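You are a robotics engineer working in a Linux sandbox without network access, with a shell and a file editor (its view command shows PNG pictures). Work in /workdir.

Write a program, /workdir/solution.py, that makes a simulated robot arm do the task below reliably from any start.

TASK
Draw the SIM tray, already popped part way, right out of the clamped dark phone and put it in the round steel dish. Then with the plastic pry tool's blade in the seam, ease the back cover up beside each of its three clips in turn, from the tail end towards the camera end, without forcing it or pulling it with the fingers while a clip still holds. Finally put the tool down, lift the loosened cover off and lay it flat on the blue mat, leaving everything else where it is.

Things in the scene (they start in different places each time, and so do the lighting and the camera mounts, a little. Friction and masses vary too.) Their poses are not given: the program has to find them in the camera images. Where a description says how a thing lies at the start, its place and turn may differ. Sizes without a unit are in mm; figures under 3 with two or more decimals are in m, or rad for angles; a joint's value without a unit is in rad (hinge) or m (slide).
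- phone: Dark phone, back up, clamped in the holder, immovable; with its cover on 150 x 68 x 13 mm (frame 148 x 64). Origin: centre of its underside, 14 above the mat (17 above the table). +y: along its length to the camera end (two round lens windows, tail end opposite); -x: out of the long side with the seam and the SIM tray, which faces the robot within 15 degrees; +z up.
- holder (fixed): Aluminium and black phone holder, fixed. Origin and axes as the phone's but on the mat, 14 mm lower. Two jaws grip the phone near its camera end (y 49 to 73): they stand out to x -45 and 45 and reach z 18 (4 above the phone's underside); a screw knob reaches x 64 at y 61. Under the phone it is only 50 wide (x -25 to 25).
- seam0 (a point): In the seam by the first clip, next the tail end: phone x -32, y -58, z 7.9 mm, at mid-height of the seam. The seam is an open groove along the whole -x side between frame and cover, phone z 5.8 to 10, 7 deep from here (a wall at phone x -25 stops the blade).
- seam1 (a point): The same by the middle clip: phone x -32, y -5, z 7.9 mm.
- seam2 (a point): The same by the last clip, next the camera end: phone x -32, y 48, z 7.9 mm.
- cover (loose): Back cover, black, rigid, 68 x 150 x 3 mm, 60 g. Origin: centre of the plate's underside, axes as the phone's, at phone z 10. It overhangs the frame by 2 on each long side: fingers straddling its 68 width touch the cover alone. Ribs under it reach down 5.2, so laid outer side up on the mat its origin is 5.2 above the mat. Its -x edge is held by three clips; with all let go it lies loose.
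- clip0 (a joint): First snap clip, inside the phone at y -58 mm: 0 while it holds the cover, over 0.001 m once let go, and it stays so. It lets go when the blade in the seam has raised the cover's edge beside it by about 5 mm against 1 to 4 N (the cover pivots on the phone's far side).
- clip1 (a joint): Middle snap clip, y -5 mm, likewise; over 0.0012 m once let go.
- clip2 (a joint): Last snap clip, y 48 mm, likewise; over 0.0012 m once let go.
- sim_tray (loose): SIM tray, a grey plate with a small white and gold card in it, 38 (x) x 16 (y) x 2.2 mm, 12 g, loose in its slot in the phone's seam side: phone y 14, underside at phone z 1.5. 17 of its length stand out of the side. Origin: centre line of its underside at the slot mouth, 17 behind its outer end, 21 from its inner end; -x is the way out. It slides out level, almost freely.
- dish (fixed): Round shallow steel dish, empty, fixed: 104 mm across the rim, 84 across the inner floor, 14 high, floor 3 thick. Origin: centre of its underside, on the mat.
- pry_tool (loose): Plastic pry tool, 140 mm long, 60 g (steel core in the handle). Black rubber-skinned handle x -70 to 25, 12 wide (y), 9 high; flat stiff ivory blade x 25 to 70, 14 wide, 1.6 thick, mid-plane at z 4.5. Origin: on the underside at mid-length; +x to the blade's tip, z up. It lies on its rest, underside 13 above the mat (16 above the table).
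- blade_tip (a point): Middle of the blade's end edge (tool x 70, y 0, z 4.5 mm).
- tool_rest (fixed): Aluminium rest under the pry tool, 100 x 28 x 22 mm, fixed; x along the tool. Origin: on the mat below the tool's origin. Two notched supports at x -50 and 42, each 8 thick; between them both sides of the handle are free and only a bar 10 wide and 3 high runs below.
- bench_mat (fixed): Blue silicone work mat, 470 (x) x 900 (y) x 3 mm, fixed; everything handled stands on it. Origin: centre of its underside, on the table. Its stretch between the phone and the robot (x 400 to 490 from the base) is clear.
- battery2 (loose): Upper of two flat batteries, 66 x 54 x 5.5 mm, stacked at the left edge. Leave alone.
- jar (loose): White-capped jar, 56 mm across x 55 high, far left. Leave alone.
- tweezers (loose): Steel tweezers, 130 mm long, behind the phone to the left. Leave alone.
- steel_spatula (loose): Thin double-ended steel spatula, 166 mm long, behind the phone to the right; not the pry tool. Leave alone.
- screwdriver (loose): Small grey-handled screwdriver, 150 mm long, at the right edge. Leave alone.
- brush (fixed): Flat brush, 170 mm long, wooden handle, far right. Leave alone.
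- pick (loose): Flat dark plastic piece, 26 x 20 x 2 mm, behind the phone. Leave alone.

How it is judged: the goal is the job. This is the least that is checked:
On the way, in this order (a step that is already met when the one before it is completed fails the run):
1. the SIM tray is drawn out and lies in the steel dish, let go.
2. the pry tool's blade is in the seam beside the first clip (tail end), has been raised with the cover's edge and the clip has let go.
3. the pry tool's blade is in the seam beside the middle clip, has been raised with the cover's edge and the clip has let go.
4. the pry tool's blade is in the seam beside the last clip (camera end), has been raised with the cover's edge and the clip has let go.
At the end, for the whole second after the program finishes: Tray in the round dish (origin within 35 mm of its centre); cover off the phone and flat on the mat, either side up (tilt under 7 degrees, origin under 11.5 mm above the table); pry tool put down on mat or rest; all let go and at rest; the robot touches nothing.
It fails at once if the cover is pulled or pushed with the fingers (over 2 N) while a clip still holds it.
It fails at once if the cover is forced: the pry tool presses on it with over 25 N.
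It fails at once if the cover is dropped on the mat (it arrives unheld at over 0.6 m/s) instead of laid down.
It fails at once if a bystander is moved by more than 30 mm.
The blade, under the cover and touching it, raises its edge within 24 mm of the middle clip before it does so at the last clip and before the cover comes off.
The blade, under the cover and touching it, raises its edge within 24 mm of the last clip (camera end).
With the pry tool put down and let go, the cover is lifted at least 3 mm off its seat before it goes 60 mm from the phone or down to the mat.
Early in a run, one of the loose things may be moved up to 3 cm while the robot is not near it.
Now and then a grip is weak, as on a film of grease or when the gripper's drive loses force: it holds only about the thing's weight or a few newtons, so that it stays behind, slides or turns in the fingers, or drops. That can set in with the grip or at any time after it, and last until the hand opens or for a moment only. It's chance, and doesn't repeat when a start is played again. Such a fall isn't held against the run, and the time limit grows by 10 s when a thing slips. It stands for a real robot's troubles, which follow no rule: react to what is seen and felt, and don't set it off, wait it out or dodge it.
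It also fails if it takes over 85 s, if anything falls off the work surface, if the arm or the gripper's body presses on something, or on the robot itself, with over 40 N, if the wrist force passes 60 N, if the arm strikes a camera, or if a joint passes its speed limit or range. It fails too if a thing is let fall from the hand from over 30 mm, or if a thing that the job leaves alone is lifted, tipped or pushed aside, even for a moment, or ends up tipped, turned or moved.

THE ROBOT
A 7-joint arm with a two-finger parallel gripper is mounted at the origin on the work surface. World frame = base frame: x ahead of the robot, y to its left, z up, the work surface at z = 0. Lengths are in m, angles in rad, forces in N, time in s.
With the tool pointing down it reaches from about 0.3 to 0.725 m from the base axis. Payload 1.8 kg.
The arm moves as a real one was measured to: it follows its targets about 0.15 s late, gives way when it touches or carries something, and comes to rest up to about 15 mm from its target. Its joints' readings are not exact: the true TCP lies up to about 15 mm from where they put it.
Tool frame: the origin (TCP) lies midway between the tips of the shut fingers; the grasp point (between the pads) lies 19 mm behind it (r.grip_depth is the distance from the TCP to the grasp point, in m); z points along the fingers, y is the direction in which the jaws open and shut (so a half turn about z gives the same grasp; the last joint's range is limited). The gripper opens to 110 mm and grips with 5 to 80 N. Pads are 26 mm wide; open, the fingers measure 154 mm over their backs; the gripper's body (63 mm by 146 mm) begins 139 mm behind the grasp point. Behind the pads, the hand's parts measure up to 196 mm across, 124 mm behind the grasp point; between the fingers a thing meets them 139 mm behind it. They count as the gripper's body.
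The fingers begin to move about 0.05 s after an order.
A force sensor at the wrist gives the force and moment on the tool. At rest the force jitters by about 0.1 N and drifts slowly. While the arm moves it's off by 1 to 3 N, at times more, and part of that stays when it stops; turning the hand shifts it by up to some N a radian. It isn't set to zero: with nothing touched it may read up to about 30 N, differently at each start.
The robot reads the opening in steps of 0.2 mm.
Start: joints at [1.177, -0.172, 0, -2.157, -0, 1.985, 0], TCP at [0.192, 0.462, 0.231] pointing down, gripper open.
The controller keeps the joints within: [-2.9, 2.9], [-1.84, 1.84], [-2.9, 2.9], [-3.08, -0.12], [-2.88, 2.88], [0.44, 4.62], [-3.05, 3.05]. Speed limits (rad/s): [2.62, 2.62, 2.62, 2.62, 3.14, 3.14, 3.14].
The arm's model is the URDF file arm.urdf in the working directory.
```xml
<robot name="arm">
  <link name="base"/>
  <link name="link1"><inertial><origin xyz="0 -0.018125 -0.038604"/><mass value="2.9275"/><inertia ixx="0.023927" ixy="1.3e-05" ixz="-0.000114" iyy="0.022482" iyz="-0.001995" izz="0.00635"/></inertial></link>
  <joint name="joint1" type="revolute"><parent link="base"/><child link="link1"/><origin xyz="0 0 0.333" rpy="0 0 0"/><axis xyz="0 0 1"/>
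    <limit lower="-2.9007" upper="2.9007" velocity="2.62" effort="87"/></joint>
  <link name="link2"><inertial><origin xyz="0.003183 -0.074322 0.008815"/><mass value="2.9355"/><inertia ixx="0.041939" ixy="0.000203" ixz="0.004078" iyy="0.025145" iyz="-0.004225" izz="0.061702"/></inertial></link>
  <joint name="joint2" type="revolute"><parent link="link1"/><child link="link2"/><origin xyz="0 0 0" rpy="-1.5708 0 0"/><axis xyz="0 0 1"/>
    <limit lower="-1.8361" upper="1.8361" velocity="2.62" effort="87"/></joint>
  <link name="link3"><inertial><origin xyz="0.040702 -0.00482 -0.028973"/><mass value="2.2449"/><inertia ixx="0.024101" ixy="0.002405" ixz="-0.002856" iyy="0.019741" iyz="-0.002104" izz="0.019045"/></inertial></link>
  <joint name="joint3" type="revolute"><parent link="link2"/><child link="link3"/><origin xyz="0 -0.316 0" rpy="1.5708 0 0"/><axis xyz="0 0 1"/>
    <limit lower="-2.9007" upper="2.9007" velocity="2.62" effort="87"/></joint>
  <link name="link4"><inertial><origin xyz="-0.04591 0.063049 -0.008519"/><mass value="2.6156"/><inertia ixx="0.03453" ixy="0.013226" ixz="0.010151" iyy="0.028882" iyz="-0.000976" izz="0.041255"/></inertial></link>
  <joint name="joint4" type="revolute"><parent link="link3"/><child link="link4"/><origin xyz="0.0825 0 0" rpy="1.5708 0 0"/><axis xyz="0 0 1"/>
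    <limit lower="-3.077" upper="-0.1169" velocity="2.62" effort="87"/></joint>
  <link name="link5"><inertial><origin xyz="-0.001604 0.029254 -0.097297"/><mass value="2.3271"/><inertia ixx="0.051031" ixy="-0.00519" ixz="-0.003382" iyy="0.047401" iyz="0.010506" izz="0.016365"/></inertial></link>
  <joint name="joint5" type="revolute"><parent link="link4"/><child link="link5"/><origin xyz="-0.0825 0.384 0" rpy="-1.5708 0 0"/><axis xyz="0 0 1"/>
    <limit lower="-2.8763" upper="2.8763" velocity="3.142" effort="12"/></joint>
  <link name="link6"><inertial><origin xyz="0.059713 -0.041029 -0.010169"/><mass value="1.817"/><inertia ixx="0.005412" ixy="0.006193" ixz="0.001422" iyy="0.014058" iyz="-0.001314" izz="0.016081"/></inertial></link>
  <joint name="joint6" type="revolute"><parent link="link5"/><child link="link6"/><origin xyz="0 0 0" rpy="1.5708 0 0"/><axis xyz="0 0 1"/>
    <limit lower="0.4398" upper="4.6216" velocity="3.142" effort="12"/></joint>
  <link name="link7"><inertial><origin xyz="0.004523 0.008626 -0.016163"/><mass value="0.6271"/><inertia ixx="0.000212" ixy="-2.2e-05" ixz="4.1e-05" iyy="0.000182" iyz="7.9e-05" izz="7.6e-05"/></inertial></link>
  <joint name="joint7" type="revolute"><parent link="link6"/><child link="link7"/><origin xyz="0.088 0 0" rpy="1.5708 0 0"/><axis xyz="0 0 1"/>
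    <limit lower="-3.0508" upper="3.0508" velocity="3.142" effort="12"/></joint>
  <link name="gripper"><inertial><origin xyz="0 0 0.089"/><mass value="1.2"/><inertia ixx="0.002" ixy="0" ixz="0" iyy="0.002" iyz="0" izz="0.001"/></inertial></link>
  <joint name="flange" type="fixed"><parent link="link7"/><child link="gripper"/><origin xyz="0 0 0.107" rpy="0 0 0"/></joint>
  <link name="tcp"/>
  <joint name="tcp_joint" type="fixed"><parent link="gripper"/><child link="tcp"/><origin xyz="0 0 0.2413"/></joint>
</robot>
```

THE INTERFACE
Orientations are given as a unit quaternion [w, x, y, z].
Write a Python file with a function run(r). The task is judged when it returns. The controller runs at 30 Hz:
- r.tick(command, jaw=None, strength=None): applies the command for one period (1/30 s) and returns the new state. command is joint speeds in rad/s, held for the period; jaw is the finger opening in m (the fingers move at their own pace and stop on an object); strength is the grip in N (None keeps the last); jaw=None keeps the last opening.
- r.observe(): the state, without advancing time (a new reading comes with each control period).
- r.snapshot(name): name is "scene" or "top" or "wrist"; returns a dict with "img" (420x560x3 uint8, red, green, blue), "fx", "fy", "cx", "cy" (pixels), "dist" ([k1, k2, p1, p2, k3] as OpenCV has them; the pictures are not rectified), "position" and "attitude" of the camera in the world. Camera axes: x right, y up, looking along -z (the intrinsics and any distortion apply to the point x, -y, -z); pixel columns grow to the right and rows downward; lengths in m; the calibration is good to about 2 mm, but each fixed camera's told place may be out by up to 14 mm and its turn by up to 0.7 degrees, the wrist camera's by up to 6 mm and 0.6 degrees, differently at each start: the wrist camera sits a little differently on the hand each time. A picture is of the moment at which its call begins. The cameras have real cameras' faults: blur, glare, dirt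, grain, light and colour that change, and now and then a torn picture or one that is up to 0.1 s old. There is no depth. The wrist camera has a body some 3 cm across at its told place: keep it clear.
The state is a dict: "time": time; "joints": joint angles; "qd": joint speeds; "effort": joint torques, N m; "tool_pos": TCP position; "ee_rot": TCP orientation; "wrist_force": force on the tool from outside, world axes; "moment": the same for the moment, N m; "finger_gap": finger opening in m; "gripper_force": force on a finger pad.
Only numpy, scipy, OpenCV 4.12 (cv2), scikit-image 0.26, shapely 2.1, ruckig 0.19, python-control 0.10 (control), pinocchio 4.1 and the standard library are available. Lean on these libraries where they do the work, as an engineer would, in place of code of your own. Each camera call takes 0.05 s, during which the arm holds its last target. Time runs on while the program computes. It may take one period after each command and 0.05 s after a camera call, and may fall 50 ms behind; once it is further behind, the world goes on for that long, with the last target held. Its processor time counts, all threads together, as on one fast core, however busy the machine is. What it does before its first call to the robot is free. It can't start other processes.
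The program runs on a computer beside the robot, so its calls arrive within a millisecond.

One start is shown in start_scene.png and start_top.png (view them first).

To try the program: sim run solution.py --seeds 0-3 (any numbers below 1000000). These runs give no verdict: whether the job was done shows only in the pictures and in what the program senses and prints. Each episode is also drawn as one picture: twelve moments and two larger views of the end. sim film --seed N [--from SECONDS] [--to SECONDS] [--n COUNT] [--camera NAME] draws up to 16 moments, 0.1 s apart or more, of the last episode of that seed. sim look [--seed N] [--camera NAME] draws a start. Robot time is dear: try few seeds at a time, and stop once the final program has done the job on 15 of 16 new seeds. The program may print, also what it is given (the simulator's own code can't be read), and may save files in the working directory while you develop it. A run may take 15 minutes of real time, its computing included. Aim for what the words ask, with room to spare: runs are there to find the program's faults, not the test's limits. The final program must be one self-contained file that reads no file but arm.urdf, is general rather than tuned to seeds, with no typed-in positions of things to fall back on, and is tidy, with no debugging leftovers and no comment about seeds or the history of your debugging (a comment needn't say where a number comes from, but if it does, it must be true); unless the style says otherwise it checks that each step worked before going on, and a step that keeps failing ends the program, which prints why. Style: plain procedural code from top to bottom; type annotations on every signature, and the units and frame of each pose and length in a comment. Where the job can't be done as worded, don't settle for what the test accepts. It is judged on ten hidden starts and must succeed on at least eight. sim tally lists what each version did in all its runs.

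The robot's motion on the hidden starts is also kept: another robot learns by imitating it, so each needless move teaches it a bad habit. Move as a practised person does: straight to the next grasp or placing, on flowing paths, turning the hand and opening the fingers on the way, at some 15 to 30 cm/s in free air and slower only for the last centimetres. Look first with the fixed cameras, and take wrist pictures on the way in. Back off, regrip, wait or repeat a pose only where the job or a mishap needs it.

View /workdir/start_scene.png

View /workdir/start_top.png

```bash
cd /workdir; ls -la; sim --help; sim tally; nproc; python -V
```

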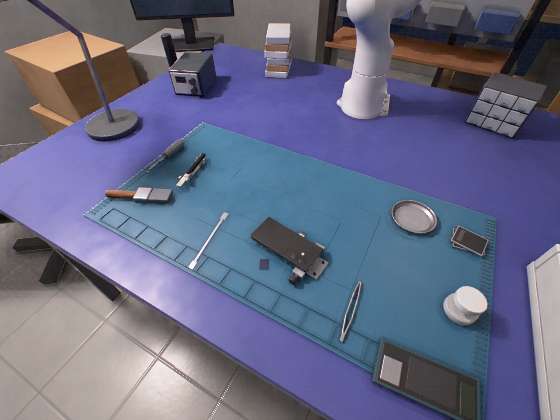

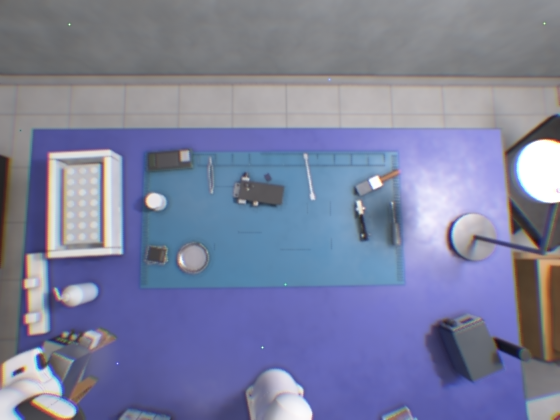

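```text
total 580
drwxr-xr-x  3 agent agent   4096 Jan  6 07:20 .
drwxr-xr-x 23 root  root    4096 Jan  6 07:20 ..
-rw-r--r--  1 agent agent   3548 Jan  1  1970 arm.urdf
drwxr-xr-x  2 agent agent   4096 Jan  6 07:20 pics
-rw-r--r--  1 agent agent 356375 Jan  1  1970 start_scene.png
-rw-r--r--  1 agent agent 215775 Jan  1  1970 start_top.png
usage: sim [-h] {run,look,film,tally} ...

positional arguments:
  {run,look,film,tally}

options:
  -h, --help            show this help message and exit
no runs yet
4
Python 3.13.15
```

```bash
cd /workdir; sim run --help; sim look --help; sim film --help; ls pics; cat arm.urdf | tail -8; pip list 2>/dev/null
```

```bash
cd /workdir; sim look --seed 0 --camera wrist; sim look --seed 1 --camera top; sim look --seed 1 --camera scene; ls pics
```

```text
usage: sim run [-h] [--seeds SEEDS] [--film] program

positional arguments:
  program

options:
  -h, --help     show this help message and exit
  --seeds SEEDS
  --film
usage: sim look [-h] [--seed SEED] [--camera CAMERA]

options:
  -h, --help       show this help message and exit
  --seed SEED
  --camera CAMERA
usage: sim film [-h] [--seed SEED] [--from START] [--to STOP] [--n N]
                [--camera CAMERA]

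options:
  -h, --help       show this help message and exit
  --seed SEED
  --from START
  --to STOP
  --n N
  --camera CAMERA
  <link name="link7"><inertial><origin xyz="0.004523 0.008626 -0.016163"/><mass value="0.6271"/><inertia ixx="0.000212" ixy="-2.2e-05" ixz="4.1e-05" iyy="0.000182" iyz="7.9e-05" izz="7.6e-05"/></inertial></link>
  <joint name="joint7" type="revolute"><parent link="link6"/><child link="link7"/><origin xyz="0.088 0 0" rpy="1.5708 0 0"/><axis xyz="0 0 1"/>
    <limit lower="-3.0508" upper="3.0508" velocity="3.142" effort="12"/></joint>
  <link name="gripper"><inertial><origin xyz="0 0 0.089"/><mass value="1.2"/><inertia ixx="0.002" ixy="0" ixz="0" iyy="0.002" iyz="0" izz="0.001"/></inertial></link>
  <joint name="flange" type="fixed"><parent link="link7"/><child link="gripper"/><origin xyz="0 0 0.107" rpy="0 0 0"/></joint>
  <link name="tcp"/>
  <joint name="tcp_joint" type="fixed"><parent link="gripper"/><child link="tcp"/><origin xyz="0 0 0.2413"/></joint>
</robot>
```

```text
picture: /workdir/pics/look_1.png
picture: /workdir/pics/look_2.png
picture: /workdir/pics/look_3.png
look_1.png
look_2.png
look_3.png
```

View /workdir/pics/look_1.png

View /workdir/pics/look_2.png

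View /workdir/pics/look_3.png

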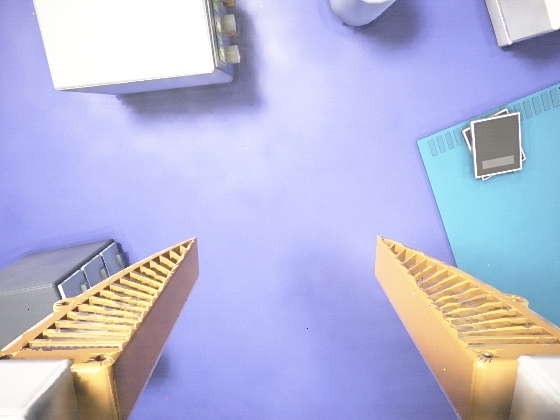

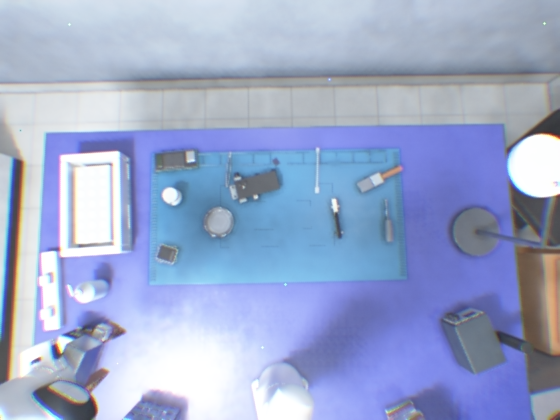

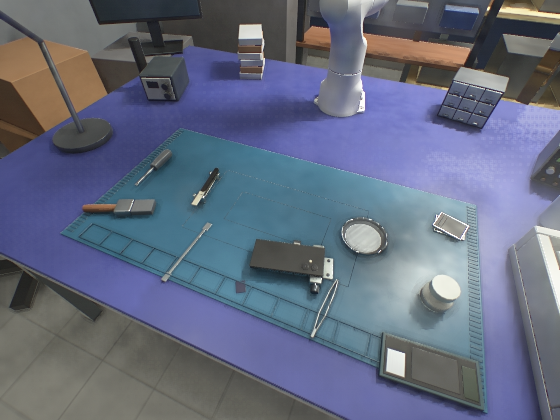

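```bash
cd /workdir; mkdir -p dev data; cat > dev/p0.py <<'E'
import pickle, time, os, numpy as np
def run(r):
    s=r.observe()
    d={n:r.snapshot(n) for n in ("scene","top","wrist")}
    d['state']=s
    k=len([f for f in os.listdir('/workdir/data') if f.startswith('s0_')])
    print(s, r.grip_depth, [a for a in dir(r) if not a.startswith('_')])
    for n in ("scene","top","wrist"):
        print(n,{k:v for k,v in d[n].items() if k!='img'})
    pickle.dump(d,open('/workdir/data/s0_%d.pkl'%(time.time_ns()),'wb'))
E
time sim run dev/p0.py --seeds 0-1; ls data
```

```text
seed 0: ran (1.45 s)
  peaks (forces smoothed over 0.04 s; joint_speed as a share of its limit): {'wrist_N': 0.03, 'joint_speed': 0.0}
  printed:
    {'time': 0.0, 'joints': array([ 1.17699544e+00, -1.72668969e-01, -3.33182118e-05, -2.15975164e+00,
           -1.51933633e-08,  1.98541037e+00,  8.80100967e-06]), 'qd': array([-3.23059461e-03, -1.24241087e-03, -2.98777449e-03,  5.25516486e-06,
            1.39509046e-03,  4.96881943e-03,  4.69488803e-04]), 'effort': array([-4.60014516e-03, -2.72560903e+01, -1.47683021e-01,  2.56158530e+01,
            7.67269969e-01,  2.75886739e+00,  3.70322375e-02]), 'tool_pos': array([0.19146741, 0.46076537, 0.23020624]), 'ee_rot': array([ 4.61773397e-04,  8.31786809e-01,  5.55094591e-01, -6.97079304e-04]), 'wrist_force': array([  3.60364589,   6.76342659, -11.31835524]), 'moment': array([ 0.1606067 , -0.21960739, -0.08186071]), 'gripper_force': 0.0, 'finger_gap': 0.11051699999999999} 0.0189 ['MotionError', 'grip_depth', 'observe', 'snapshot', 'tick']
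    scene {'fx': 286.9611111111111, 'fy': 286.9611111111111, 'cx': 279.5, 'cy': 209.5, 'dist': array([-0.0058,  0.0002,  0.    ,  0.    ,  0.    ]), 'position': array([0.97926739, 0.18669559, 0.5797392 ]), 'attitude': array([0.49467698, 0.18606718, 0.28705403, 0.79892032])}
    top {'fx': 342.6325, 'fy': 342.23875, 'cx': 279.8675, 'cy': 208.63375, 'dist': array([-0.05389,  0.05909, -0.00084,  0.00067, -0.01916]), 'position': array([ 0.47994755, -0.01448507,  1.18723683]), 'attitude': array([-0.70162158, -0.03482364,  0.0362597 ,  0.71077402])}
    wrist {'fx': 378.07874999999996, 'fy': 377.6675, 'cx': 282.11625000000004, 'cy': 208.89625, 'dist': array([-5.504e-02,  6.295e-02, -9.800e-04,  9.000e-05, -2.065e-02]), 'position': array([0.22217897, 0.53786488, 0.45229449]), 'attitude': array([ 0.97278925, -0.12385679,  0.02471299, -0.19424172])}
seed 1: ran (1.45 s)
  peaks (forces smoothed over 0.04 s; joint_speed as a share of its limit): {'wrist_N': 0.03, 'joint_speed': 0.0}
  printed:
    {'time': 0.0, 'joints': array([ 1.17700105e+00, -1.72663828e-01, -4.11410365e-05, -2.15975722e+00,
            1.56939685e-06,  1.98542521e+00, -2.28640463e-06]), 'qd': array([-2.76098851e-03, -4.97795097e-05,  3.13914916e-03,  2.78342183e-03,
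            1.79820350e-03,  2.53119714e-03,  1.38953275e-03]), 'effort': array([-2.75407622e-03, -2.72423538e+01, -1.41079382e-01,  2.56322047e+01,
            7.79506274e-01,  2.76414317e+00,  3.68171608e-02]), 'tool_pos': array([0.1914687 , 0.46076727, 0.23020233]), 'ee_rot': array([ 4.59465437e-04,  8.31784492e-01,  5.55098066e-01, -6.96147218e-04]), 'wrist_force': array([ 0.96221394, -6.56383243, -2.92172239]), 'moment': array([-0.07019993,  0.01771243, -0.07863821]), 'gripper_force': 0.0, 'finger_gap': 0.11051699999999999} 0.0189 ['MotionError', 'grip_depth', 'observe', 'snapshot', 'tick']
    scene {'fx': 286.9611111111111, 'fy': 286.9611111111111, 'cx': 279.5, 'cy': 209.5, 'dist': array([-0.0058,  0.0002,  0.    ,  0.    ,  0.    ]), 'position': array([0.98552173, 0.1676186 , 0.53370294]), 'attitude': array([0.51907933, 0.1976937 , 0.28825262, 0.77998992])}
    top {'fx': 342.6325, 'fy': 342.23875, 'cx': 279.8675, 'cy': 208.63375, 'dist': array([-0.05389,  0.05909, -0.00084,  0.00067, -0.01916]), 'position': array([ 4.52547313e-01, -8.92646290e-04,  1.20194427e+00]), 'attitude': array([-0.69883171, -0.04163215,  0.03659095,  0.7131354 ])}
    wrist {'fx': 378.07874999999996, 'fy': 377.6675, 'cx': 282.11625000000004, 'cy': 208.89625, 'dist': array([-5.504e-02,  6.295e-02, -9.800e-04,  9.000e-05, -2.065e-02]), 'position': array([0.2221839 , 0.5378622 , 0.45229274]), 'attitude': array([ 0.97278925, -0.12385679,  0.02471299, -0.19424172])}
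2 run
s0_1799220073972135161.pkl
s0_1799220074050008647.pkl

real	0m2.808s
user	0m0.029s
sys	0m0.004s
```

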